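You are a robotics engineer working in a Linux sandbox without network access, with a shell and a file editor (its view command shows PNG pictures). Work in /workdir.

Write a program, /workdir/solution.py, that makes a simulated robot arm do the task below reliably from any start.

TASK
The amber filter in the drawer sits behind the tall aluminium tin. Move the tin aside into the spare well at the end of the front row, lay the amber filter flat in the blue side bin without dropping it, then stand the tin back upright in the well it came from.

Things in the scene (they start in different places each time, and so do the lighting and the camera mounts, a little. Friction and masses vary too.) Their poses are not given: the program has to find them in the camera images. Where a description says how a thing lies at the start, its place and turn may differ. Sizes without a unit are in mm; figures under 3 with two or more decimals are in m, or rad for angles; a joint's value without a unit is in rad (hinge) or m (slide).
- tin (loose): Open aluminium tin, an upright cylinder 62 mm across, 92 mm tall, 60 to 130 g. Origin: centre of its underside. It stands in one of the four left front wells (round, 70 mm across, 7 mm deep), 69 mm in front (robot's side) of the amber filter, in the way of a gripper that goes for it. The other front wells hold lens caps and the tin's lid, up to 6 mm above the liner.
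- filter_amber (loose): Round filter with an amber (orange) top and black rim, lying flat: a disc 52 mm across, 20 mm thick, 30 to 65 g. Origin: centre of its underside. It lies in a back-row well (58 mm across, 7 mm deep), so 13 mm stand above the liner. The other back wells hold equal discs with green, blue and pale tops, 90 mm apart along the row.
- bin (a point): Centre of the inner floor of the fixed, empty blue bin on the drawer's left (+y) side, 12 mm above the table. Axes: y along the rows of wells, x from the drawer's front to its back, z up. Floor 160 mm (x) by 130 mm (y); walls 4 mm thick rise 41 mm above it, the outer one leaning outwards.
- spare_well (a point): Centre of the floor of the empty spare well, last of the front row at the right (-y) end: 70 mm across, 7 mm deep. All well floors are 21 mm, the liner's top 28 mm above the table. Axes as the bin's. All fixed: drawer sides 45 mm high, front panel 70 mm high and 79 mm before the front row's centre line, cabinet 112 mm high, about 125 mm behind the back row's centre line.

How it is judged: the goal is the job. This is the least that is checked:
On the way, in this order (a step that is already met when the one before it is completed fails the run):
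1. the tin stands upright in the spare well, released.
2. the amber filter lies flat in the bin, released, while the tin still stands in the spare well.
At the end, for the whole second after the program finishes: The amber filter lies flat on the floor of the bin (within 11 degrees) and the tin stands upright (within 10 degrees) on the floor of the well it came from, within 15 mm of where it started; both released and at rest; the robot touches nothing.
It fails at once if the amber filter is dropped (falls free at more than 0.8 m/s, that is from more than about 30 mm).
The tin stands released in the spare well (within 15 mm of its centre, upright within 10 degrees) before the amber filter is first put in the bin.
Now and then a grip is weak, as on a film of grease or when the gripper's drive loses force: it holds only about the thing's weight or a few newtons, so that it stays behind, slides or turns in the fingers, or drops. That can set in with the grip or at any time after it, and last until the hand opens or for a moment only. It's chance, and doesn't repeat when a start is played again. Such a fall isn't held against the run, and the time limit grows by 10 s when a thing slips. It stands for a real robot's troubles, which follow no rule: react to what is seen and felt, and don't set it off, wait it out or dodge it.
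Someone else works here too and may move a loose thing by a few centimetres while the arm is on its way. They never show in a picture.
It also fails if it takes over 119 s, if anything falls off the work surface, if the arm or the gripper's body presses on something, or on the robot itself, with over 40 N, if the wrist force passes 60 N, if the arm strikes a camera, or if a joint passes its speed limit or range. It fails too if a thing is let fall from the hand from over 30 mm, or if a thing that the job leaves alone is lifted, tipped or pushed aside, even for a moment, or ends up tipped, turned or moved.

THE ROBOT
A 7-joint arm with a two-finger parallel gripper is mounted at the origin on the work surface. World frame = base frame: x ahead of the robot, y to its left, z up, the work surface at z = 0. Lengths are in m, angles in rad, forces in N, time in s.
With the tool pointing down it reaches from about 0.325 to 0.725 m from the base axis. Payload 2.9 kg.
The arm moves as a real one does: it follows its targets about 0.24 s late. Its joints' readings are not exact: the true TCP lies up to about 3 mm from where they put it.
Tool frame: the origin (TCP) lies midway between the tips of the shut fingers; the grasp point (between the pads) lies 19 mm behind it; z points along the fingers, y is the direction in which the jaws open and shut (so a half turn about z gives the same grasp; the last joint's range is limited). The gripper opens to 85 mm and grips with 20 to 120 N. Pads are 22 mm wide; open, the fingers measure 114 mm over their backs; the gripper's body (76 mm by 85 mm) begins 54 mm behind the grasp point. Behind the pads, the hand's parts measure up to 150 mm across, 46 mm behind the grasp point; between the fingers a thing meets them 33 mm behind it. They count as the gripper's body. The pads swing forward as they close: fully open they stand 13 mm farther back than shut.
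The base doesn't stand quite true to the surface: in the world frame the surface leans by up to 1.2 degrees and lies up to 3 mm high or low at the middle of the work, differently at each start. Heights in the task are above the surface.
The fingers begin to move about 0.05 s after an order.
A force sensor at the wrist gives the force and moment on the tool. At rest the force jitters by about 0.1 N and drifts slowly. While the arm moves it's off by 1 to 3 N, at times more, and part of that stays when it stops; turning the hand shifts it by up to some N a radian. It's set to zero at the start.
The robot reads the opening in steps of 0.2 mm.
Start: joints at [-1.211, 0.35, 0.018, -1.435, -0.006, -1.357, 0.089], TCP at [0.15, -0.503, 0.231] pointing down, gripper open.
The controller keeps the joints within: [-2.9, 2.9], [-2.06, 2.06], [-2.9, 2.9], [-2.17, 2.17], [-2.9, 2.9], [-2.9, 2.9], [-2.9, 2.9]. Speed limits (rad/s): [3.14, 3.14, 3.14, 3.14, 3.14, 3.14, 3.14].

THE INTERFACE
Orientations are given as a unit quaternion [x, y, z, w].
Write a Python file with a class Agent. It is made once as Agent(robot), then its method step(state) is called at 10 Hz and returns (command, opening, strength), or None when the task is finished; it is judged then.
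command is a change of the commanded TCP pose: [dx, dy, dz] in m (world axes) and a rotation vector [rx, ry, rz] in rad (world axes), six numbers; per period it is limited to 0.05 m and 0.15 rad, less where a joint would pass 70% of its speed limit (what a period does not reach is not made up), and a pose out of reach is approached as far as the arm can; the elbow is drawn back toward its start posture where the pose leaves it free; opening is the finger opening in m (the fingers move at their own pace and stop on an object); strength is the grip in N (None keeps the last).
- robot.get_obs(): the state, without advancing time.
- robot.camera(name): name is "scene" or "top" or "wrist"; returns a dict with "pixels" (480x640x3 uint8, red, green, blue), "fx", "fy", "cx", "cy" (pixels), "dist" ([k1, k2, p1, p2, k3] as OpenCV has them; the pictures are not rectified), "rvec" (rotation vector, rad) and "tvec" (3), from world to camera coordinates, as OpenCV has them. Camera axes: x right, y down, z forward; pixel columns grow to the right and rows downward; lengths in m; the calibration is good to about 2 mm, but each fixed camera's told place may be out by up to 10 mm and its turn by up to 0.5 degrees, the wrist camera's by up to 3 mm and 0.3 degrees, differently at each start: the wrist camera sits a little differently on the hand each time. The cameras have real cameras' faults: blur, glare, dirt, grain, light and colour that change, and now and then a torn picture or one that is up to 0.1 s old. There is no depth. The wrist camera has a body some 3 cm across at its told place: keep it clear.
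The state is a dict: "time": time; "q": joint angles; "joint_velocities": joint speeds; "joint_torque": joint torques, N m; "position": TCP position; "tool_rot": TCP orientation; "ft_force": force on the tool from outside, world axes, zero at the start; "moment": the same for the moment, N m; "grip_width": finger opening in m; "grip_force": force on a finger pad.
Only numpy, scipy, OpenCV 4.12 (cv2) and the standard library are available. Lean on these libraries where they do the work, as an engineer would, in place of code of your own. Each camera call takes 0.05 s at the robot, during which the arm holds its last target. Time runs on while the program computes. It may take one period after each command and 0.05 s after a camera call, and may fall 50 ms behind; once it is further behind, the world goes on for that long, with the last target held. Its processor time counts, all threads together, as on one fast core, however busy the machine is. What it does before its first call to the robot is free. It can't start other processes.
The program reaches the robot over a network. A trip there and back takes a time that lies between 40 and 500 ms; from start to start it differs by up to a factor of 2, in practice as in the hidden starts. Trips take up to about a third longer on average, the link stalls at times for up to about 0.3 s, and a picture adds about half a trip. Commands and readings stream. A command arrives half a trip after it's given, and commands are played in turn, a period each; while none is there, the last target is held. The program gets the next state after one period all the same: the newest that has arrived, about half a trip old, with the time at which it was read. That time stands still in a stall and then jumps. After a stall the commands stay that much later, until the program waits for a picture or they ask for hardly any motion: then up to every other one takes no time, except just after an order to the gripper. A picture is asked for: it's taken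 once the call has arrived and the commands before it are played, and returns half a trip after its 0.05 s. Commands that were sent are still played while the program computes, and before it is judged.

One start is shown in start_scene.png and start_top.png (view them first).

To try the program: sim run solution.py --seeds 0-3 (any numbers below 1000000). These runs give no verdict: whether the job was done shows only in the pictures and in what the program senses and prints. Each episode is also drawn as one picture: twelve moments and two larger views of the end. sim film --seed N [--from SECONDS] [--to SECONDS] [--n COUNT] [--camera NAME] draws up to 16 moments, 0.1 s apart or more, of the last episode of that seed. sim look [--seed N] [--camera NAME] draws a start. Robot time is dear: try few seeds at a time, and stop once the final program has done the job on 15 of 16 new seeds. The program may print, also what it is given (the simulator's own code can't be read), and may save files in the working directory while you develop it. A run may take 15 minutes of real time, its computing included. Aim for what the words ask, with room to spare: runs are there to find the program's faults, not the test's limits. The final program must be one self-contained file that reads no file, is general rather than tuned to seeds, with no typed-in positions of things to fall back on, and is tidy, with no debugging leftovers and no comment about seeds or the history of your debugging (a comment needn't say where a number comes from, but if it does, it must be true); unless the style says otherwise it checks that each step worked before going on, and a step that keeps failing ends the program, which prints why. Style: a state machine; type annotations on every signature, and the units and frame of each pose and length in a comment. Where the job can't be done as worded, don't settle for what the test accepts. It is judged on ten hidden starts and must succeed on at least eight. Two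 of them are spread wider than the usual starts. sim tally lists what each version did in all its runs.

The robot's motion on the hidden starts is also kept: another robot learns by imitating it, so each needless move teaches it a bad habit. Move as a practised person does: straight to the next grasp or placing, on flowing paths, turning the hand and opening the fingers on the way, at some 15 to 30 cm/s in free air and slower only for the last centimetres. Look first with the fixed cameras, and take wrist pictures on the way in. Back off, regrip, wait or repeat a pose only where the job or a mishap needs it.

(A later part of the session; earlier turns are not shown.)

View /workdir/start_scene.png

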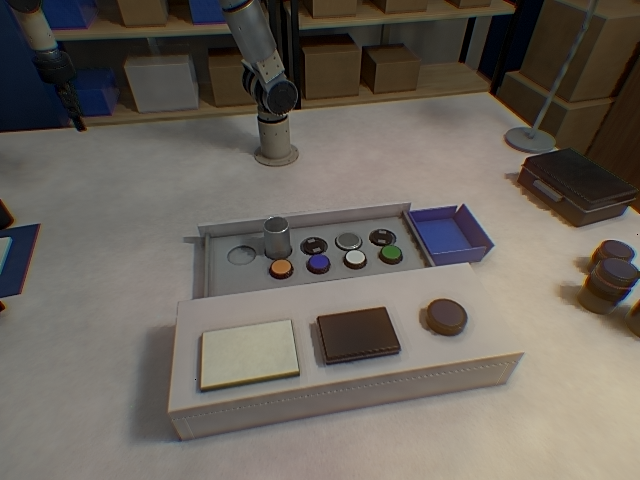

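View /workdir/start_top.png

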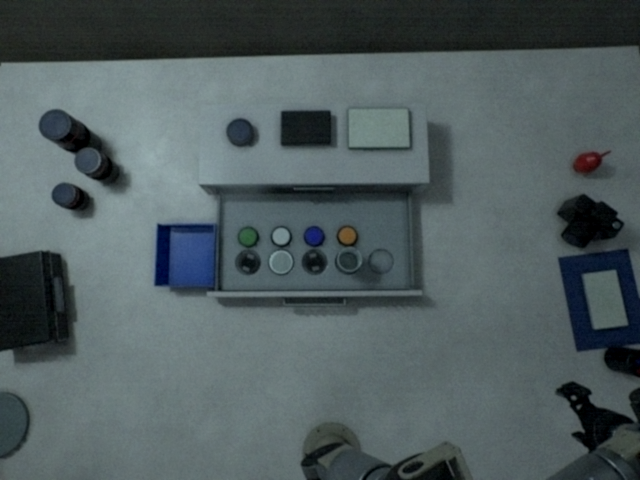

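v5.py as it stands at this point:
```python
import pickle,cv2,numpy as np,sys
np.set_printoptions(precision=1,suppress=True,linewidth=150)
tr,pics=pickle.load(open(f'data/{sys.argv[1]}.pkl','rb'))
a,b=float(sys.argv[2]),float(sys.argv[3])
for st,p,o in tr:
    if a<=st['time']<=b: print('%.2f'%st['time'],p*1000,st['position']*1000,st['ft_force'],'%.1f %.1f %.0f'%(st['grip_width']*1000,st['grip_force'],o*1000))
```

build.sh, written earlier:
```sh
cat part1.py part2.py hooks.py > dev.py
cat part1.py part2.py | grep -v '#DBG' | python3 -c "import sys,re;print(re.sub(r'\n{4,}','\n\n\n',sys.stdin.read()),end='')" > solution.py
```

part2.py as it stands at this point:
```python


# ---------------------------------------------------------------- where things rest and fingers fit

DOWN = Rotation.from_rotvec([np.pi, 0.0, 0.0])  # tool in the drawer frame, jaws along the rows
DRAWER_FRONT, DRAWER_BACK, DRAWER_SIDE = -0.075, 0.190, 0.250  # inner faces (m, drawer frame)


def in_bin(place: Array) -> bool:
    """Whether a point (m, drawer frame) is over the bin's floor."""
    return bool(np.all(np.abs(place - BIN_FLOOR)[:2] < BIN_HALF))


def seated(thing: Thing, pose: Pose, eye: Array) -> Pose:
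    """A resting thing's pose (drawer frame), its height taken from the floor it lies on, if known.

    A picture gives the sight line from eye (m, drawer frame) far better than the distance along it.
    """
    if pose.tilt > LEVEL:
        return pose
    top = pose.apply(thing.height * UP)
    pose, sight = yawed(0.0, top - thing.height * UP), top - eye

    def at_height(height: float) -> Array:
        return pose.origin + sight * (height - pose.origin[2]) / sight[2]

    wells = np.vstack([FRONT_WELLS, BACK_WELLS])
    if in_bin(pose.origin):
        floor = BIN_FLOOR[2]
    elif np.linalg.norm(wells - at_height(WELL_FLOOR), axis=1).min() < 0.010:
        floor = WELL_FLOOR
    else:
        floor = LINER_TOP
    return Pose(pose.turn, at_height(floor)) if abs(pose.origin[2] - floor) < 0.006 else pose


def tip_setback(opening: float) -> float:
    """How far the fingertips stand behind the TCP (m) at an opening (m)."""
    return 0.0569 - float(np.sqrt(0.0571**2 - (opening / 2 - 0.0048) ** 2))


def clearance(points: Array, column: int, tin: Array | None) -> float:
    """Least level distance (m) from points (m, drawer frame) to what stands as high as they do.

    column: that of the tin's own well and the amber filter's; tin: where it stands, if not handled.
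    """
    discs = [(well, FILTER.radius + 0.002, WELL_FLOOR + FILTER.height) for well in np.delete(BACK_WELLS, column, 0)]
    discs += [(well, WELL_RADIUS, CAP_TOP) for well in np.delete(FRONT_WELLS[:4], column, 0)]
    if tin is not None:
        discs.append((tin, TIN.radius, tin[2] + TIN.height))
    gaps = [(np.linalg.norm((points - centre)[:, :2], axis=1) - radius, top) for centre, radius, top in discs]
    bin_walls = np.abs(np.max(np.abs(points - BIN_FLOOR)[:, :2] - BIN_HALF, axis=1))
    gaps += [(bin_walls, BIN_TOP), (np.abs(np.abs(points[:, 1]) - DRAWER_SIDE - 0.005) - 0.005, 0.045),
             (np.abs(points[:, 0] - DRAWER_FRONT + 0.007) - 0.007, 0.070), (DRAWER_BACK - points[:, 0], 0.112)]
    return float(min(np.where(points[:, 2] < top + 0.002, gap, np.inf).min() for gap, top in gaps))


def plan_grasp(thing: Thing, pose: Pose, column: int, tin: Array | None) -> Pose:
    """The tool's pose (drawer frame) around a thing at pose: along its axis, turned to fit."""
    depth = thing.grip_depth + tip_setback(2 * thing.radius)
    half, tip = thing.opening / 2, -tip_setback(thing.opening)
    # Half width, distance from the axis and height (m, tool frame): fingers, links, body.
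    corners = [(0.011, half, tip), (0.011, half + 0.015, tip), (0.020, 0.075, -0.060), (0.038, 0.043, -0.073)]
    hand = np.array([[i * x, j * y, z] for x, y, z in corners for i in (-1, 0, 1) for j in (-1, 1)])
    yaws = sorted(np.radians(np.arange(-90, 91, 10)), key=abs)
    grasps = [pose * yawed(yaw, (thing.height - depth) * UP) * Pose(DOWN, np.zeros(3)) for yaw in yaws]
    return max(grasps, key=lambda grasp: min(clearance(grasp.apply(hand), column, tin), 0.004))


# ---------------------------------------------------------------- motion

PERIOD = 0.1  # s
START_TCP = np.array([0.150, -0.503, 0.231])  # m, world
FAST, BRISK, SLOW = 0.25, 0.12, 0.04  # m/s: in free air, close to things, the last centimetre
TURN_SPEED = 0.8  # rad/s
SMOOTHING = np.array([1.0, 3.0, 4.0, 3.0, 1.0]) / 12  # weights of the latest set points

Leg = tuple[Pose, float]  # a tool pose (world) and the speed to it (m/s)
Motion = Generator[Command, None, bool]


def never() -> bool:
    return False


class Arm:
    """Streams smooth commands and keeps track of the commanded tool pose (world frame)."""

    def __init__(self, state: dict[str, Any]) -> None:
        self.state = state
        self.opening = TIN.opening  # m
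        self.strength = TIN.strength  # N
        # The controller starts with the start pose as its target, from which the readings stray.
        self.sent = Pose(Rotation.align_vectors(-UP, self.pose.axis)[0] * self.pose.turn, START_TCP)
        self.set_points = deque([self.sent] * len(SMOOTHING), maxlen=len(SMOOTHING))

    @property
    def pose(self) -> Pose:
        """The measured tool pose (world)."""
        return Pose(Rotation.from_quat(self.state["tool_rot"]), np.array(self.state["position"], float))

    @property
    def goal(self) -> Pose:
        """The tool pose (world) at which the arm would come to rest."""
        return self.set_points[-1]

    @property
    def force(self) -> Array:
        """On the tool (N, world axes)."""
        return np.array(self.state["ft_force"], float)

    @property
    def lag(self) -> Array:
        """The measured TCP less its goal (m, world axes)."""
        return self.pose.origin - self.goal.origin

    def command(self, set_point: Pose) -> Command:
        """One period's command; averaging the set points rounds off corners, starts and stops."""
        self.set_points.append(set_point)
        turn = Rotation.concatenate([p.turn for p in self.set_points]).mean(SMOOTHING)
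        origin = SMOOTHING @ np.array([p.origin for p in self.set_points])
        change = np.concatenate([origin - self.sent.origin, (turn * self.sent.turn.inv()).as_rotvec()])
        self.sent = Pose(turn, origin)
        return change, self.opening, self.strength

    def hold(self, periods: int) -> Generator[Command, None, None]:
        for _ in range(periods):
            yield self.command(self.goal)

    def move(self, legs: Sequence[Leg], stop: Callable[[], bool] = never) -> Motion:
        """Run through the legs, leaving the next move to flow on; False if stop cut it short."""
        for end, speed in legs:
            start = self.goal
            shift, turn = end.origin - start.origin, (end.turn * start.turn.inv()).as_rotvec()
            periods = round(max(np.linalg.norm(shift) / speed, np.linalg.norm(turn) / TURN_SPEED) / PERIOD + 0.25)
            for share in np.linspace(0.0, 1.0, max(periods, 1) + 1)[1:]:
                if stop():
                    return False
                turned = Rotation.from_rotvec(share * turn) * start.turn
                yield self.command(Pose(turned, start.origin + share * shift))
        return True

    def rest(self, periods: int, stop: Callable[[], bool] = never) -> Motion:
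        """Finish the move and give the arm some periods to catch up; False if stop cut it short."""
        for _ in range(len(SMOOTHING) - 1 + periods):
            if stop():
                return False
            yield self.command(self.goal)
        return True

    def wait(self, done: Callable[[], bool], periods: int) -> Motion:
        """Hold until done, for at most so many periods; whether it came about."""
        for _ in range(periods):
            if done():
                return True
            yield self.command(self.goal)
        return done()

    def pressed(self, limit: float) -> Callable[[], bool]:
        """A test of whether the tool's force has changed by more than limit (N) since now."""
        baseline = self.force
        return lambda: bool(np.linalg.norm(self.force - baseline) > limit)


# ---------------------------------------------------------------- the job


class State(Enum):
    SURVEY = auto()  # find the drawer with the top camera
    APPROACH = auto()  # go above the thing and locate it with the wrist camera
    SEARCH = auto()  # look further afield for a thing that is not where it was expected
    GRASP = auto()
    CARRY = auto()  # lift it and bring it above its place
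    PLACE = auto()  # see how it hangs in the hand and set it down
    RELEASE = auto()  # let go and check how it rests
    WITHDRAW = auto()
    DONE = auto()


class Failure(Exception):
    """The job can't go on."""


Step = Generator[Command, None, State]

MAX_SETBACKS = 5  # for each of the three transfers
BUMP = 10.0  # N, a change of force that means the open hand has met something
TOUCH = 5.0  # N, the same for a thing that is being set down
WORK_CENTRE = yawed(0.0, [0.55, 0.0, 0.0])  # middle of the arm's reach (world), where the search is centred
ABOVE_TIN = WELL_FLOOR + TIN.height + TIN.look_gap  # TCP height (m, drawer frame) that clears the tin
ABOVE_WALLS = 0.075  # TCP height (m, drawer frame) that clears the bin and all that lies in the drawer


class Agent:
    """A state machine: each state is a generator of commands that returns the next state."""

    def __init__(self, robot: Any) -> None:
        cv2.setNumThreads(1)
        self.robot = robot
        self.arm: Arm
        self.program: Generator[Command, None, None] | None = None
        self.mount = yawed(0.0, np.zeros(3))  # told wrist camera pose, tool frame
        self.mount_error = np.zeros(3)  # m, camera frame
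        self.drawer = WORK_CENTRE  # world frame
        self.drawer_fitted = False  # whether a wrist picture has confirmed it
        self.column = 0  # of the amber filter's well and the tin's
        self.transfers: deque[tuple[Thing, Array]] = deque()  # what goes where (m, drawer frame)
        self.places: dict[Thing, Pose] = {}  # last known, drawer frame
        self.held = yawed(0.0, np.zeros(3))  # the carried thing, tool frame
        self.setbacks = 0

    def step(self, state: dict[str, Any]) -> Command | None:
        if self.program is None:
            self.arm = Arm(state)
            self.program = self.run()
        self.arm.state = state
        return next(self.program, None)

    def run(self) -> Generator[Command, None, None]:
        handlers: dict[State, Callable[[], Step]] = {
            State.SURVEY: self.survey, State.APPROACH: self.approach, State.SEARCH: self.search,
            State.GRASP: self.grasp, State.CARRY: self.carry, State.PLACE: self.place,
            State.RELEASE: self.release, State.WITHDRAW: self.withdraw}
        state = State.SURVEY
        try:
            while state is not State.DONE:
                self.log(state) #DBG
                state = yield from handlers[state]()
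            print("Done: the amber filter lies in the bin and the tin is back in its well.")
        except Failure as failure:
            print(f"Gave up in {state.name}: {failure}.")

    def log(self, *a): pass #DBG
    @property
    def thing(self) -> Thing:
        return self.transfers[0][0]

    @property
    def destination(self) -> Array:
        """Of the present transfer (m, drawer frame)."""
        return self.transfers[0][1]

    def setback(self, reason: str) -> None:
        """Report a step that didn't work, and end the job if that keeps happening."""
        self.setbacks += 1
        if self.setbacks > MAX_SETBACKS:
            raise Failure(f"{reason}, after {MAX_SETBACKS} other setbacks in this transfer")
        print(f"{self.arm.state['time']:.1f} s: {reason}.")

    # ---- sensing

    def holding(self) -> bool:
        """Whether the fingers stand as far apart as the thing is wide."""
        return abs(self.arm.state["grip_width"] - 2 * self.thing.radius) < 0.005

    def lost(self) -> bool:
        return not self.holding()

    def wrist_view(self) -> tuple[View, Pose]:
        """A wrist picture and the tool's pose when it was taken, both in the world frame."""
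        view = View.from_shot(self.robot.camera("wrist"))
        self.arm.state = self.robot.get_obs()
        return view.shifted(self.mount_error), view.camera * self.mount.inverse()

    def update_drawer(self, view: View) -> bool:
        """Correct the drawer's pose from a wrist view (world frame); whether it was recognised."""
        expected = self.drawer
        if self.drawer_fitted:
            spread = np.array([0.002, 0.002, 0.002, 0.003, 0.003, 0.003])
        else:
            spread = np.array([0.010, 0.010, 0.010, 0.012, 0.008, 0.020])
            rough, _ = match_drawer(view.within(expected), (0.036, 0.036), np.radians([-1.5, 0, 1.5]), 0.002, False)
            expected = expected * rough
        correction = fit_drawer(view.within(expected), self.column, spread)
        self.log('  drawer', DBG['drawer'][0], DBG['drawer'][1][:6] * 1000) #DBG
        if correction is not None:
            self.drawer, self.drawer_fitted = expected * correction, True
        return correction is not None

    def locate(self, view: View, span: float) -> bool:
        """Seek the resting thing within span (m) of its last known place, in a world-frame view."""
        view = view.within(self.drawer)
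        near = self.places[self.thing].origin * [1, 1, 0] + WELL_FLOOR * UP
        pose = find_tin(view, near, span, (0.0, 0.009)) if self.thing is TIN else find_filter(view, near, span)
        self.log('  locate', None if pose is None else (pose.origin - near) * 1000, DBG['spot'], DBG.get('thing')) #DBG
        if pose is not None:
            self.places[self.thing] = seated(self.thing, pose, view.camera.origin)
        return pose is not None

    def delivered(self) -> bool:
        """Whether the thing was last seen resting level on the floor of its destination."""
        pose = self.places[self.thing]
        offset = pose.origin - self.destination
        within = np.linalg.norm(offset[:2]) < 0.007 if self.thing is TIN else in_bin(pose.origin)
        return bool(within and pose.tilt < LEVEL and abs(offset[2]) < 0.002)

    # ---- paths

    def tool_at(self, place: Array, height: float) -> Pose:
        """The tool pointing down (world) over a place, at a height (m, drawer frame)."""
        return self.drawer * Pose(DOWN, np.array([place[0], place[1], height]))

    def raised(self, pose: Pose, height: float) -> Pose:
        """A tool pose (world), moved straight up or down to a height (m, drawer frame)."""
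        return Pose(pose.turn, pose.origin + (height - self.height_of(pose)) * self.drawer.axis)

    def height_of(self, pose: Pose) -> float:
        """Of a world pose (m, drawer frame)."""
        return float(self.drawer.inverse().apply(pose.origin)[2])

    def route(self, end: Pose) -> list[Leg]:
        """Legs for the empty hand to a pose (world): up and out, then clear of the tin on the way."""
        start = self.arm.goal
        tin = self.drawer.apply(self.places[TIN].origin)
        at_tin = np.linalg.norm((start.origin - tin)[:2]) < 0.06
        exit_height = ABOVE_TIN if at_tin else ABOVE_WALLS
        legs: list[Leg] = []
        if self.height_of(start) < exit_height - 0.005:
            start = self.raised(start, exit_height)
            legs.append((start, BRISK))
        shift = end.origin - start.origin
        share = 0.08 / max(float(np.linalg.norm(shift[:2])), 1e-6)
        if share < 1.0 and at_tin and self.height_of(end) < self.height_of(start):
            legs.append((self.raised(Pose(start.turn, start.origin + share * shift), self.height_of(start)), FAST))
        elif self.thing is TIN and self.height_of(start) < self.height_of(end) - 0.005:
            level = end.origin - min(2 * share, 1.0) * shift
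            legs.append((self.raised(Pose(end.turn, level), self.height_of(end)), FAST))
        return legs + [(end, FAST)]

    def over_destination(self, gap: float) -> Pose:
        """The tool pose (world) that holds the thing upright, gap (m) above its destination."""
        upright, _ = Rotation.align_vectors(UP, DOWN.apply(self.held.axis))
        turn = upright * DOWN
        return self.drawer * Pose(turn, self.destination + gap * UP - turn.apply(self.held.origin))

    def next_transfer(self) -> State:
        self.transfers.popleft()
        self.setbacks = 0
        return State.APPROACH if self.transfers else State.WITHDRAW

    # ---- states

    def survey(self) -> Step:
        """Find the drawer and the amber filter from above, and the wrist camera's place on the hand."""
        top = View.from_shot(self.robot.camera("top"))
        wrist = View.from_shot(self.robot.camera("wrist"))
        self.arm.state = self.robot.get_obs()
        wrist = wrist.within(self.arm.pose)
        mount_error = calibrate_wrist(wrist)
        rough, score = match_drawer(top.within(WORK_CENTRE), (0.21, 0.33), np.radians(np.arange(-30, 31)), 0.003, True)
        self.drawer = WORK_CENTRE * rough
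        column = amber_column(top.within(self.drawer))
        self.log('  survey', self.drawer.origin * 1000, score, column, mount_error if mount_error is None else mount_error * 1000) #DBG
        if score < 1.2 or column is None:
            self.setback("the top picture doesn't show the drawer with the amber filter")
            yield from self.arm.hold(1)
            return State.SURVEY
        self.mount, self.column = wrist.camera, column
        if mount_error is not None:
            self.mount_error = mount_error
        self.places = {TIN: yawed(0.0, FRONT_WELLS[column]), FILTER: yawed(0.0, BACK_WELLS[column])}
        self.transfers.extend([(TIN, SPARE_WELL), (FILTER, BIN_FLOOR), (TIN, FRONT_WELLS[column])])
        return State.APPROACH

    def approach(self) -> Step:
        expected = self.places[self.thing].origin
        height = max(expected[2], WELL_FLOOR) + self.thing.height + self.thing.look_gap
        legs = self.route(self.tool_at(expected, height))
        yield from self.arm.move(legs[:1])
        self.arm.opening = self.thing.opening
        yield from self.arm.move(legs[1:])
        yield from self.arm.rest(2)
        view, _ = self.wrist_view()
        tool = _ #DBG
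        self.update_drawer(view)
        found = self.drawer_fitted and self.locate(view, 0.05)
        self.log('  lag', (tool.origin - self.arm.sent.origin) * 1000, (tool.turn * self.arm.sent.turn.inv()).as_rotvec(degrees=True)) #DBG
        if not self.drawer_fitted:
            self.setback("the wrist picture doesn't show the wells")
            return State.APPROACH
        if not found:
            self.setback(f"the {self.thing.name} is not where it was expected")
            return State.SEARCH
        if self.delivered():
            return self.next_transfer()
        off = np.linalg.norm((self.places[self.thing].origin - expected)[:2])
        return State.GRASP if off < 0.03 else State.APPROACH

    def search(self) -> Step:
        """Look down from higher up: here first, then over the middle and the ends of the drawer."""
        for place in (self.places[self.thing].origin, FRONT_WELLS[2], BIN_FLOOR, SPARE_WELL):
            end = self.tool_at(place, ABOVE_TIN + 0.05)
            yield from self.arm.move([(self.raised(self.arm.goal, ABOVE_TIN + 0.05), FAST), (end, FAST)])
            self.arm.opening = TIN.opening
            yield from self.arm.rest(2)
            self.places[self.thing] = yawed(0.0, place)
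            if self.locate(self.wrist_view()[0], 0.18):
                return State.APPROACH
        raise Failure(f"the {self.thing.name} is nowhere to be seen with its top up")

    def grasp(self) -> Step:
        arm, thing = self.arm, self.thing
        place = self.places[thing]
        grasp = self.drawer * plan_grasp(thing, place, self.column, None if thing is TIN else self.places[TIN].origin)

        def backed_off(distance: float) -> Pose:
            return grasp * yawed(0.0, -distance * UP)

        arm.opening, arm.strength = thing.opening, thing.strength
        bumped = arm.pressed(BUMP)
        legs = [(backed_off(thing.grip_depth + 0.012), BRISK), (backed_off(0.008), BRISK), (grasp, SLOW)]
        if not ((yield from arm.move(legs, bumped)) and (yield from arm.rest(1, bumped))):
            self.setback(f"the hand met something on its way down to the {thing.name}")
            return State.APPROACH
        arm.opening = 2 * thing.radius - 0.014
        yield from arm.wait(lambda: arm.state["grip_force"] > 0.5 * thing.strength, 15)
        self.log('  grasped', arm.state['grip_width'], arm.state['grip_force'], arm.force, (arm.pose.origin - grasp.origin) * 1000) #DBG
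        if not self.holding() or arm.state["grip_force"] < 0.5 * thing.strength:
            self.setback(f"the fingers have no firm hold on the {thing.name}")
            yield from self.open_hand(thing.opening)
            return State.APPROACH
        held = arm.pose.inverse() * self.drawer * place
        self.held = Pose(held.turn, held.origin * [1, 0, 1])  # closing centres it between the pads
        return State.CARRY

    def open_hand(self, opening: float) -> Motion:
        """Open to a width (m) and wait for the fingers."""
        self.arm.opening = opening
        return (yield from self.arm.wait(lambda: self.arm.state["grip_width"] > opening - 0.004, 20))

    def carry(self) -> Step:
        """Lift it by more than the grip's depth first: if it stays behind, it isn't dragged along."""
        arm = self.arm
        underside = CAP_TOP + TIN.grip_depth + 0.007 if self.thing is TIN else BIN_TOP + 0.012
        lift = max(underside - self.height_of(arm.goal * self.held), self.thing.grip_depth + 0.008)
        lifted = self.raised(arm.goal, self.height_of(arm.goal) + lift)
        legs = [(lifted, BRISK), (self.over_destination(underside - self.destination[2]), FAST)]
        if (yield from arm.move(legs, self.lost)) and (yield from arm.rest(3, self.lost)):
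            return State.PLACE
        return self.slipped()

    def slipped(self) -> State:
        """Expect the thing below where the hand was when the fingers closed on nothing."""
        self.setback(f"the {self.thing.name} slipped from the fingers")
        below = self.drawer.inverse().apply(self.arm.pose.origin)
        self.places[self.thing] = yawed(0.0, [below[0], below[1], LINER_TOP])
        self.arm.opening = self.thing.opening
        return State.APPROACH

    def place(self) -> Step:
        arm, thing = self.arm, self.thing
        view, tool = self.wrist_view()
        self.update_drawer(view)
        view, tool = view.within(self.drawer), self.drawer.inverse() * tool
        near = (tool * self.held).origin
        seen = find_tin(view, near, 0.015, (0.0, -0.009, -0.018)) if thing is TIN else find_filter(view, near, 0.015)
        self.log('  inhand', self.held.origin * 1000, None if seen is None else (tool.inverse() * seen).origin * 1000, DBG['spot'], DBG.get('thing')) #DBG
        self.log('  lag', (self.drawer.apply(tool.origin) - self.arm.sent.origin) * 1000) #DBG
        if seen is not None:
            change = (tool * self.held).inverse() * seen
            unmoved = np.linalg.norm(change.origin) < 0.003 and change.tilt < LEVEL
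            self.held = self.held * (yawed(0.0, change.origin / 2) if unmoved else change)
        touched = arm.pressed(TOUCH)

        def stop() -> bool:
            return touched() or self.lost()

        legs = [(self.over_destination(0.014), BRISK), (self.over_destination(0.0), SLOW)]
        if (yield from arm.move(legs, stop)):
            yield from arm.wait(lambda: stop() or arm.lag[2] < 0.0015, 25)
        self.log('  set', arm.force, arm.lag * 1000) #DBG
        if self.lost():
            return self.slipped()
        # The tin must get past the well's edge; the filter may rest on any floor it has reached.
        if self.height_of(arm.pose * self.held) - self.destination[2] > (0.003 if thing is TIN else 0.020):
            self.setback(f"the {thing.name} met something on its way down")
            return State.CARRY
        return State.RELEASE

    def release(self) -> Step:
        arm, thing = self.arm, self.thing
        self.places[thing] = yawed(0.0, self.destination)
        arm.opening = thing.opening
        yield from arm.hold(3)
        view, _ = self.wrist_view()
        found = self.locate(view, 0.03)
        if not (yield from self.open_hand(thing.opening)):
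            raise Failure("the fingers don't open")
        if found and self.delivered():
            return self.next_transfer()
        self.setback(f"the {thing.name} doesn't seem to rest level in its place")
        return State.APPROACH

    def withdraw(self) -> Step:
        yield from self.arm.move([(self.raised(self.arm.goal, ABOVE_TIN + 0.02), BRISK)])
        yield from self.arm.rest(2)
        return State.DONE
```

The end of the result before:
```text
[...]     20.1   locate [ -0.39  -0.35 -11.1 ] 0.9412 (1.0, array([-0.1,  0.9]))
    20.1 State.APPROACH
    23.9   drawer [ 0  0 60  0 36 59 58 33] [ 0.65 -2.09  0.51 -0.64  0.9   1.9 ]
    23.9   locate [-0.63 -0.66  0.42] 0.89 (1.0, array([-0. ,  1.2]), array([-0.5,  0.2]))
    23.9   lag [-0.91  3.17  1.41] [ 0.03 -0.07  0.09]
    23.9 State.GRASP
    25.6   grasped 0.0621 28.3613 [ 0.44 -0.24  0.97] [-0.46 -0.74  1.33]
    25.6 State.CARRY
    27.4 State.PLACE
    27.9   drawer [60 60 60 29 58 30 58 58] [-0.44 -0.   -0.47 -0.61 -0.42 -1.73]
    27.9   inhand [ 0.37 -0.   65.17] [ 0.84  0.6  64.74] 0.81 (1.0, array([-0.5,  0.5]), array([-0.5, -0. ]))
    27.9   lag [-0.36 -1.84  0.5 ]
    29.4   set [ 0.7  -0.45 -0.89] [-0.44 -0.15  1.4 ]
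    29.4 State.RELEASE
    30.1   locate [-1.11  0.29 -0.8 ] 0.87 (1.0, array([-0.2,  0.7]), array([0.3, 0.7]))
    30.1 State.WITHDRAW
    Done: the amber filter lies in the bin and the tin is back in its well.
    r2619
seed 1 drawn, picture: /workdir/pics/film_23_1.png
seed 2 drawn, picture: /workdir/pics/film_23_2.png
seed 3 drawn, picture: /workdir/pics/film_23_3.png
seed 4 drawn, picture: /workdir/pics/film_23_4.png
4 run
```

```bash
cd /workdir; sed -i 's/\[0.150, -0.503, 0.231\]/[0.1496, -0.5033, 0.2313]/' part2.py; sh build.sh; sim run dev.py --seeds 5-12 > l1.txt; grep -E "seed|peaks| s: |Done|Gave|  r[0-9]|locate|Error|Trace" l1.txt | cut -c1-150
```

```text
seed 5: ran (35.39 s, 0.36 s of it while the program computed)
  peaks (forces smoothed over 0.04 s; joint_speed as a share of its limit): {'wrist_N': 8.28, 'joint_speed': 0.15}
    5.2   locate [ 0.72 -1.62  0.81] 0.66 (0.97, array([1.1, 0.6]), array([-0.4,  0.1]))
    12.3   locate [-0.65  0.27 -0.55] 0.68 (0.87, array([ 1. , -0.2]), array([0. , 0.3]))
    15.2   locate [ 0.01 -0.24  1.43] 0.9529 (1.0, array([0.2, 0.4]))
    21.6   locate [ 0.33 -0.09 -7.86] 0.9684 (1.0, array([-0.1,  0.9]))
    25.3   locate [-0.23  0.69 -0.44] 0.67 (0.97, array([ 0.4, -0.1]), array([ 0.4, -0.1]))
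    32.6   locate [-0.16  0.16 -0.46] 0.75 (0.93, array([ 0.8, -0.2]), array([-0.2,  0.3]))
    Done: the amber filter lies in the bin and the tin is back in its well.
    r2929
seed 6: ran (33.51 s, 0.36 s of it while the program computed)
  peaks (forces smoothed over 0.04 s; joint_speed as a share of its limit): {'wrist_N': 9.45, 'joint_speed': 0.14}
    4.4   locate [-0.06 -0.96 -0.1 ] 0.84 (1.0, array([0.5, 1.4]), array([0. , 0.4]))
    10.7   locate [-0.47  0.2  -0.31] 0.88 (1.0, array([0.2, 0.8]), array([0.2, 0.3]))
    13.0   locate [ 0.31 -1.42  0.19] 0.9063 (1.0, array([-0.1,  0.3]))
    20.4   locate [ 0.49  0.09 -9.  ] 0.9436 (1.0, array([-0. ,  0.4]))
    24.2   locate [-1.4  -0.71 -0.18] 0.87 (1.0, array([0.5, 1. ]), array([-0.5,  0.5]))
    30.7   locate [-0.76  0.   -0.64] 0.88 (1.0, array([0.2, 0.7]), array([-0.3,  0.7]))
    Done: the amber filter lies in the bin and the tin is back in its well.
    r1507
seed 7: ran (41.96 s, 0.4 s of it while the program computed)
  peaks (forces smoothed over 0.04 s; joint_speed as a share of its limit): {'wrist_N': 11.37, 'joint_speed': 0.15}
    5.1   locate [-0.82  1.01 -1.12] 0.68 (0.97, array([ 0. , -0.9]), array([0.5, 0.1]))
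    12.4   locate [-1.4  -0.11 -1.05] 0.6 (0.92, array([-0.5, -1.5]), array([-0.5,  0.5]))
    14.7   locate [-0.57  1.16  1.34] 0.834 (1.0, array([-0.1,  0.6]))
    17.7 s: the amber filter slipped from the fingers.
    19.6   locate [2.32 0.13 1.5 ] 0.8025 (1.0, array([-0.2,  0.5]))
    27.8   locate [ 0.69  0.03 -8.63] 0.9581 (1.0, array([-0.1,  0.7]))
    31.9   locate [-1.97  1.14 -1.14] 0.66 (0.93, array([ 0.3, -0.8]), array([0.8, 0.7]))
    38.9   locate [-0.49 -0.31 -0.64] 0.62 (0.85, array([ 0.8, -1.5]), array([-0.2,  0.5]))
    Done: the amber filter lies in the bin and the tin is back in its well.
    r1523
seed 8: ran (36.63 s, 0.4 s of it while the program computed)
  peaks (forces smoothed over 0.04 s; joint_speed as a share of its limit): {'wrist_N': 10.88, 'joint_speed': 0.15}
    5.7   locate [-0.94 -1.36  0.22] 0.68 (0.97, array([-0.8,  0.7]), array([0.2, 0.2]))
    12.9   locate [-1.35  1.05 -0.68] 0.72 (0.98, array([-0.1, -0.4]), array([0.9, 0.6]))
    15.6   locate [-0.78 -0.98  0.75] 0.9436 (1.0, array([-0.1,  0.4]))
    22.8   locate [ 0.41  0.02 -8.51] 0.9593 (1.0, array([-0.3,  0.8]))
    26.7   locate [-1.12  1.61 -0.2 ] 0.76 (0.98, array([-0.5,  0.5]), array([1. , 0.5]))
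    33.8   locate [ 0.23 -0.72  0.12] 0.63 (0.9, array([-0.4,  0.1]), array([0.1, 0.6]))
    Done: the amber filter lies in the bin and the tin is back in its well.
    r9946
seed 9: ran (35.83 s, 0.44 s of it while the program computed)
  peaks (forces smoothed over 0.04 s; joint_speed as a share of its limit): {'wrist_N': 8.36, 'joint_speed': 0.15}
    5.2   locate [-0.1   0.97 -0.6 ] 0.6 (0.95, array([ 0. , -0.8]), array([-0.5,  0.7]))
    12.4   locate [-0.32 -0.13 -0.52] 0.7 (0.85, array([ 0.2, -1.1]), array([-0.3,  0.4]))
    15.5   locate [-0.22  0.45  1.11] 0.9252 (1.0, array([-0.1,  0.5]))
    21.9   locate [ 0.29  0.19 -7.92] 0.9546 (1.0, array([-0.1,  1.2]))
    25.7   locate [-0.64  0.1  -0.39] 0.6 (0.97, array([0.2, 0.3]), array([0.2, 0.3]))
    33.0   locate [ 0.34  0.39 -0.07] 0.74 (0.93, array([ 0.7, -0.8]), array([0.2, 0.7]))
    Done: the amber filter lies in the bin and the tin is back in its well.
    r2698
seed 10: ran (37.25 s, 0.52 s of it while the program computed)
  peaks (forces smoothed over 0.04 s; joint_speed as a share of its limit): {'wrist_N': 9.78, 'joint_speed': 0.13}
    5.2   locate [0.71 1.94 0.6 ] 0.77 (0.95, array([0.9, 0.7]), array([-0.1,  0.2]))
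    12.6   locate [-0.46 -0.18  0.51] 0.66 (0.93, array([-0.8,  0.4]), array([-0.3,  0.9]))
    15.5   locate [0.39 0.41 0.59] 0.9383 (1.0, array([-0.1,  0.7]))
    22.9   locate [ 1.02  0.2  -8.15] 0.9496 (1.0, array([-0.1,  1.1]))
    26.8   locate [-0.27  0.92  0.69] 0.66 (0.98, array([0.6, 0.3]), array([0.6, 0.3]))
    34.3   locate [-0.06 -0.18 -0.15] 0.7 (0.9, array([0.1, 0.2]), array([-0.4,  0.7]))
    Done: the amber filter lies in the bin and the tin is back in its well.
    r3575
seed 11: ran (35.93 s, 0.45 s of it while the program computed)
  peaks (forces smoothed over 0.04 s; joint_speed as a share of its limit): {'wrist_N': 9.86, 'joint_speed': 0.15}
    5.3   locate [ 0.37 -1.25 -1.43] 0.75 (0.98, array([-0.4,  0.1]), array([-0.4, -0.4]))
    12.3   locate [-1.13  0.94 -0.46] 0.84 (1.0, array([-0.4,  0.1]), array([0.6, 0.6]))
    15.1   locate [ 0.12 -0.43  0.61] 0.8878 (1.0, array([-0.5,  0.1]))
    22.0   locate [ 0.41  0.03 -9.58] 0.9451 (1.0, array([-0.3,  0.3]))
    25.9   locate [-0.14  0.05 -0.6 ] 0.87 (1.0, array([-0.3,  0.6]), array([0.2, 0.1]))
    33.1   locate [-0.4   0.01 -1.5 ] 0.73 (0.98, array([-0.5, -0.3]), array([0. , 0.2]))
    Done: the amber filter lies in the bin and the tin is back in its well.
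    r3543
seed 12: ran (39.78 s, 0.55 s of it while the program computed)
  peaks (forces smoothed over 0.04 s; joint_speed as a share of its limit): {'wrist_N': 36.5, 'joint_speed': 0.22}
    5.0   locate [ 0.26  1.3  -3.35] 0.48 (0.8, array([-0.2, -0.9]), array([-0.7, -0.4]))
    11.5 s: the tin met something on its way down.
    15.6   locate [ 0.   -0.61  1.46] 0.54 (0.9, array([0.7, 0.3]), array([ 0.2, -0.2]))
    18.7   locate [-0.55  1.32  1.02] 0.9528 (1.0, array([ 0.1, -0. ]))
    25.1   locate [ -2.31   2.99 -10.16] 0.9358 (1.0, array([-0. ,  0.3]))
    29.1   locate [1.69 0.11 1.68] 0.6 (0.88, array([-0.8,  0.6]), array([0.2, 0.1]))
    36.7   locate [-0.24 -0.81 -0.91] 0.51 (0.8, array([-0.2, -0.2]), array([-0.2, -0.2]))
    Done: the amber filter lies in the bin and the tin is back in its well.
    r0568
seed 5 drawn, picture: /workdir/pics/film_31_5.png
seed 6 drawn, picture: /workdir/pics/film_31_6.png
seed 7 drawn, picture: /workdir/pics/film_31_7.png
seed 8 drawn, picture: /workdir/pics/film_31_8.png
seed 9 drawn, picture: /workdir/pics/film_31_9.png
seed 10 drawn, picture: /workdir/pics/film_31_10.png
seed 11 drawn, picture: /workdir/pics/film_31_11.png
seed 12 drawn, picture: /workdir/pics/film_31_12.png
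```

```bash
cd /workdir; sed -n '/^seed 12: /,/r0568/p' l1.txt; python3 v5.py r0568 9.5 15.5; python3 v5.py r1523 16 20;  python3 - <<'E'
import pickle,cv2,numpy as np
tr,pics=pickle.load(open('/workdir/data/r0568.pkl','rb'));A=[p[1]['pixels'] for p in pics[1:7]]
cv2.imwrite('/workdir/w.png',np.vstack([np.hstack(A[i:i+3]) for i in(0,3)])[...,::-1])
E
```

View /workdir/w.png

```text
seed 12: ran (39.78 s, 0.55 s of it while the program computed)
  peaks (forces smoothed over 0.04 s; joint_speed as a share of its limit): {'wrist_N': 36.5, 'joint_speed': 0.22}
  printed:
    0.0 State.SURVEY
    0.9   survey [436. -69.   0.] 2.5981 0 [-0.4   0.94  1.96]
    0.9 State.APPROACH
    5.0   drawer [60 42  0 25 35 54 26  0] [-3.34 -2.82  1.92  8.24 -3.43  6.31]
    5.0   locate [ 0.26  1.3  -3.35] 0.48 (0.8, array([-0.2, -0.9]), array([-0.7, -0.4]))
    5.0   lag [-3.43 -6.33  1.07] [-0.09 -0.03 -1.01]
    5.0 State.GRASP
    6.9   grasped 0.0621 28.8098 [ 0.64 -0.02 10.8 ] [-0.96 -0.12  0.13]
    6.9 State.CARRY
    9.5 State.PLACE
    10.0   drawer [ 0 60 60  0 21 57 56 30] [ 3.   -0.84  1.56 -2.57 -2.14 -0.21]
    10.0   inhand [ 0.94 -0.   63.97] [ 0.15  0.28 66.56] 0.61 (0.97, array([ 0.4, -0.2]), array([-0.1, -0.2]))
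    10.0   lag [-0.34  1.53  1.07]
    11.5   set [-0.23  0.01  6.42] [-0.01 -0.07  3.31]
    11.5 s: the tin met something on its way down.
    11.5 State.CARRY
    12.7 State.PLACE
    13.2   drawer [ 0 60 60  0 19 55 55 31] [ 0.07 -0.08  0.79 -2.55 -1.46  0.23]
    13.2   inhand [ 0.55  0.14 65.26] [ 0.6  -0.23 66.44] 0.66 (0.97, array([ 0.3, -0.3]), array([ 0.3, -0.3]))
    13.2   lag [-0.2  -0.   -0.69]
    14.7   set [-0.25  0.07  6.58] [ 0.11 -0.23  2.05]
    14.7 State.RELEASE
    15.6   locate [ 0.   -0.61  1.46] 0.54 (0.9, array([0.7, 0.3]), array([ 0.2, -0.2]))
    15.6 State.APPROACH
    18.7   drawer [60 49  0 51 22 43  7  0] [-2.47  0.53 -2.16 -1.81 -2.87 -2.03]
    18.7   locate [-0.55  1.32  1.02] 0.9528 (1.0, array([ 0.1, -0. ]))
    18.7   lag [-2.42 -2.99  3.6 ] [ 0.06 -0.12 -0.25]
    18.7 State.GRASP
    20.4   grasped 0.0504 32.2785 [-1.03 -0.4  10.51] [0.24 0.08 0.88]
    20.4 State.CARRY
    22.2 State.PLACE
    22.8   drawer [ 0  0  0 59  9  0  0  0] [-1.34  0.09 -1.1   0.61 -0.15 -0.73]
    22.8   inhand [-0.25  0.    6.99] [ 6.7  -1.61 -1.76] 0.862 (0.6166666666666667, array([10.2,  1.8]))
    22.8   lag [ 0.33 -1.77  0.76]
    24.2   set [-1.89  0.85 13.46] [ 0.69  0.43 10.56]
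    24.2 State.RELEASE
    25.1   locate [ -2.31   2.99 -10.16] 0.9358 (1.0, array([-0. ,  0.3]))
    25.1 State.APPROACH
    29.1   drawer [ 0 60 60  0 25 57 52 28] [ 3.39 -1.54  1.4  -0.19 -2.47  3.05]
    29.1   locate [1.69 0.11 1.68] 0.6 (0.88, array([-0.8,  0.6]), array([0.2, 0.1]))
    29.1   lag [-1.62  4.72  2.34] [-0.08 -0.15 -0.58]
    29.1 State.GRASP
    31.0   grasped 0.0625 22.88 [ 0.04  1.7  24.14] [-0.12  0.11  0.59]
    31.0 State.CARRY
    33.5 State.PLACE
    34.2   drawer [60 40  0 25 31 56 25  0] [-2.88  1.57 -0.96  1.32  0.13 -1.33]
    34.2   inhand [ 0.15  0.   64.42] [-0.21 -0.06 63.38] 0.61 (0.92, array([ 0.2, -0.5]), array([0.2, 0. ]))
    34.2   lag [-0.73 -0.79  1.1 ]
    35.9   set [ 0.12 -0.27  0.17] [-0.02  0.08  1.04]
    35.9 State.RELEASE
    36.7   locate [-0.24 -0.81 -0.91] 0.51 (0.8, array([-0.2, -0.2]), array([-0.2, -0.2]))
    36.7 State.WITHDRAW
    Done: the amber filter lies in the bin and the tin is back in its well.
    r0568
10.12 [ 420.1 -254.2  120.6] [ 419.5 -253.3  125.9] [-0.1 -0.2 -0. ] 62.1 28.0 48
10.22 [ 421.1 -254.3  112.9] [ 419.6 -253.3  125.8] [-0.1 -0.1 -0.1] 62.1 28.0 48
10.34 [ 422.1 -254.5  104.4] [ 419.6 -253.3  125.7] [-0.2 -0.1  0. ] 62.1 28.0 48
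10.44 [ 422.6 -254.6   97.9] [ 419.5 -253.6  125.7] [-0.1 -0.1  0.1] 62.1 28.0 48
10.56 [ 422.8 -254.6   93.6] [ 419.5 -253.7  125.6] [-0.1 -0.1  0.2] 62.1 28.0 48
10.66 [ 422.8 -254.5   90.4] [ 419.6 -253.8  124.7] [-0.5  0.1  0.2] 62.1 28.0 48
10.74 [ 422.8 -254.5   88.1] [ 421.2 -254.6  123.6] [-0.7 -0.9  0.3] 62.1 28.0 48
10.83 [ 422.8 -254.5   86.9] [ 422.5 -255.1  120.2] [ 0.6 -0.1  0.6] 62.1 28.0 48
10.94 [ 422.8 -254.5   86.6] [ 422.4 -254.8  112.9] [-0.5  0.1  0.1] 62.1 28.0 48
11.06 [ 422.8 -254.5   86.6] [ 422.5 -254.7  104.8] [ 0.3 -0.3  0.3] 62.1 28.0 48
11.16 [ 422.8 -254.5   86.6] [ 422.6 -254.6   99.1] [ 0.1 -0.6 -0.3] 62.1 28.0 48
11.26 [ 422.8 -254.5   86.6] [ 422.7 -254.6   94.7] [-0.4 -0.3  0.1] 62.1 28.0 48
11.36 [ 422.8 -254.5   86.6] [ 422.7 -254.5   91.4] [-0.6  0.1 -0.2] 62.1 28.0 48
11.46 [ 422.8 -254.5   87.5] [ 422.8 -254.6   89.9] [-0.2  0.   6.4] 62.1 28.4 48
11.47 [ 422.8 -254.5   91. ] [ 422.8 -254.6   89.9] [-0.2 -0.   7.9] 62.1 28.5 48
11.57 [ 422.8 -254.6   98. ] [ 422.8 -254.6   89.8] [-1.8  1.4 15.2] 62.1 29.1 48
11.74 [ 422.7 -254.6  107.6] [ 422.8 -254.6   89.8] [-3.3  2.4 20.4] 62.1 29.4 48
11.85 [ 422.6 -254.7  117.2] [ 422.9 -254.6   89.7] [-3.9  2.7 22.6] 62.1 29.6 48
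11.94 [ 422.6 -254.7  124.2] [ 422.9 -254.7   89.7] [-3.9  2.8 23.5] 62.1 29.6 48
12.04 [ 422.6 -254.7  127.7] [ 423.  -254.8   89.7] [-3.5  2.4 23.6] 62.1 29.7 48
12.07 [ 422.6 -254.7  128.6] [ 423.  -254.8   89.7] [-3.7  2.6 24. ] 62.1 29.7 48
12.17 [ 422.6 -254.7  128.6] [ 423.  -254.8   89.8] [-0.8  0.5 17. ] 62.1 29.2 48
12.34 [ 422.6 -254.7  128.6] [ 419.1 -252.8   93.5] [-0.1  0.1 -1.4] 62.1 28.0 48
12.45 [ 422.6 -254.7  128.6] [ 420.7 -253.7  104.2] [-0.3  0.1 -0.1] 62.1 28.0 48
12.55 [ 422.6 -254.7  128.6] [ 421.8 -254.3  113.6] [-0.1  0.3  0.3] 62.1 28.0 48
12.65 [ 422.6 -254.7  127.5] [ 422.2 -254.5  120.4] [-0.1 -0.2  0.5] 62.1 28.0 48
13.29 [ 422.6 -254.7  123.1] [ 422.4 -254.7  128.5] [-0.3  0.  -0. ] 62.1 28.0 48
13.38 [ 422.6 -254.7  115. ] [ 422.5 -254.7  128.5] [-0.4  0.   0. ] 62.1 28.0 48
13.47 [ 422.7 -254.7  106. ] [ 422.5 -254.7  128.5] [-0.4 -0.   0.1] 62.1 28.0 48
13.59 [ 422.7 -254.7   99.3] [ 422.5 -254.7  128.6] [-0.4  0.1  0.1] 62.1 28.0 48
13.69 [ 422.7 -254.7   94.9] [ 422.5 -254.7  128.6] [-0.4 -0.1  0.2] 62.1 28.0 48
13.81 [ 422.7 -254.7   91.7] [ 422.9 -254.8  128.5] [-0.6  0.   0.2] 62.1 28.0 48
13.90 [ 422.8 -254.7   89.4] [ 425.4 -256.1  128. ] [-0.1 -0.3  1.7] 62.1 28.0 48
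14.00 [ 422.8 -254.7   88.2] [ 424.8 -255.8  121.5] [0.  0.3 0.1] 62.1 28.0 48
14.11 [ 422.8 -254.7   87.9] [ 423.8 -255.3  112.6] [0.2 0.1 0.7] 62.1 28.0 48
14.21 [ 422.8 -254.7   87.9] [ 423.3 -255.1  105.3] [ 0.7 -0.1 -0.1] 62.1 28.0 48
14.30 [ 422.8 -254.7   87.9] [ 423.  -254.9   99.9] [-0.4 -0.4  0.2] 62.1 28.0 48
14.38 [ 422.8 -254.7   87.9] [ 422.8 -254.9   96.1] [-0.3 -0.3  0.2] 62.1 28.0 48
14.51 [ 422.8 -254.7   87.9] [ 422.7 -254.8   92. ] [-0.4  0.   0.1] 62.1 28.0 48
14.60 [ 422.8 -254.7   87.9] [ 422.7 -254.8   90.2] [-0.2 -0.1  0.1] 62.1 28.0 48
14.69 [ 422.8 -254.7   87.9] [ 422.9 -254.9   90. ] [-0.2  0.1  6.6] 62.1 28.4 85
14.79 [ 422.8 -254.7   87.9] [ 422.9 -254.9   90. ] [-0.4  0.1  8.6] 62.1 28.6 85
14.88 [ 422.8 -254.7   87.9] [ 423.  -254.9   89.9] [-0.9  0.2  9.5] 62.1 28.6 85
14.97 [ 422.8 -254.7   88.9] [ 422.9 -255.    89.9] [-0.9  0.  11.5] 62.1 28.8 85
16.02 [608.4 -37.5  27.5] [609.1 -38.1  45.4] [-1.2  0.4  1.2] 72.0 0.0 38
16.12 [608.4 -37.5  27.5] [608.7 -38.   38.8] [-0.2  0.7  0.7] 72.0 0.0 38
16.20 [608.4 -37.5  27.5] [608.6 -37.9  35. ] [-0.1  0.3  0.1] 72.0 0.0 38
16.30 [608.4 -37.5  27.5] [608.5 -37.9  31.6] [-0.4  0.3  0.6] 72.0 0.0 38
16.38 [608.4 -37.5  27.5] [608.5 -37.9  30. ] [-0.4  0.2  0.6] 72.0 0.0 38
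16.48 [608.4 -37.5  27.5] [608.5 -38.   28.8] [-0.2  0.1  0.7] 72.0 0.0 38
16.62 [608.4 -37.5  27.5] [608.4 -37.7  28. ] [-0.3  0.3  0.5] 54.1 0.0 38
16.73 [608.4 -37.5  28.4] [608.5 -37.7  28.2] [-0.5  0.5  2.7] 50.4 31.6 38
16.82 [608.4 -37.6  32.1] [608.5 -37.7  28.2] [-0.1  0.5  4.4] 50.4 31.8 38
16.90 [608.3 -37.7  39.6] [608.5 -37.7  28. ] [0.  0.  0.8] 50.8 27.1 38
16.99 [608.3 -37.9  49.9] [608.2 -37.5  27.4] [-0.4  0.   0.7] 51.9 1.5 38
17.09 [608.1 -36.   60.2] [608.1 -37.5  27.2] [-0.2  0.1  0.7] 51.9 0.8 38
17.21 [607.7 -27.8  67.8] [608.  -37.5  27.2] [-0.1  0.1  0.6] 51.9 0.8 38
17.30 [607.  -11.2  71.8] [608.  -37.4  27.2] [-0.1  0.2  0.6] 51.9 0.7 38
17.40 [606.2  11.7  73.2] [607.9 -37.4  27.2] [-0.3  0.1  0.6] 51.9 0.7 38
17.46 [605.2  36.8  73.7] [607.6 -37.4  27.2] [ 0.3 -0.1  0.2] 51.9 0.7 38
17.52 [604.2  61.8  74.2] [605.6 -37.3  27.3] [-0.2  0.2 -0.6] 51.9 0.8 38
17.73 [603.4  82.7  74.7] [606.1 -37.5  43.2] [-0.1  0.   0.5] 45.2 0.0 72
17.82 [603.   91.   75.5] [606.9 -36.   52.5] [ 0.2 -0.1 -0.2] 37.9 0.0 72
17.92 [603.   82.7  76.6] [607.2 -31.9  61. ] [0.3 0.5 0.7] 37.9 0.0 72
17.97 [603.5  61.8  77.9] [607.  -28.8  64.3] [ 0.9 -0.5  0.9] 37.9 0.0 72
18.07 [604.1  36.8  79.2] [606.3 -15.4  69.1] [ 0.1 -1.1  1.2] 37.9 0.0 72
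18.18 [604.6  11.8  80.6] [606.8  13.2  71.6] [ 0.3  0.4 -0. ] 37.9 0.0 72
18.31 [605.2 -11.2  81.9] [604.9  50.2  72.9] [-0.7  0.5  0.5] 53.8 0.0 72
18.41 [605.6 -27.9  82.8] [603.8  69.8  73.8] [0.2 1.3 1.3] 68.1 0.0 72
18.49 [605.8 -36.2  83.2] [603.1  80.5  74.5] [-0.3  2.   0.9] 72.0 0.0 72
18.59 [605.8 -38.3  83.3] [603.   81.4  75.5] [-0.3  0.1  0.3] 72.0 0.0 72
18.73 [605.8 -38.3  83.3] [604.5  68.5  77.9] [-0.8  1.2  0.8] 72.0 0.0 72
18.81 [605.8 -38.3  83.3] [605.8  51.1  79.4] [0.4 0.5 1.5] 72.0 0.0 72
18.91 [605.9 -38.3  82.4] [606.5  27.6  80.7] [-1.5  0.1  1.6] 72.0 0.0 72
19.77 [606.1 -38.2  78.6] [606.2 -35.7  84.7] [-0.4  0.4  0.6] 72.0 0.0 72
19.87 [606.5 -38.   71.1] [606.2 -36.8  84.8] [-0.2  0.5  0.5] 72.0 0.0 72
19.95 [607.1 -37.8  60.5] [606.2 -37.2  84.8] [-0.5  0.3  0.8] 72.0 0.0 72
```

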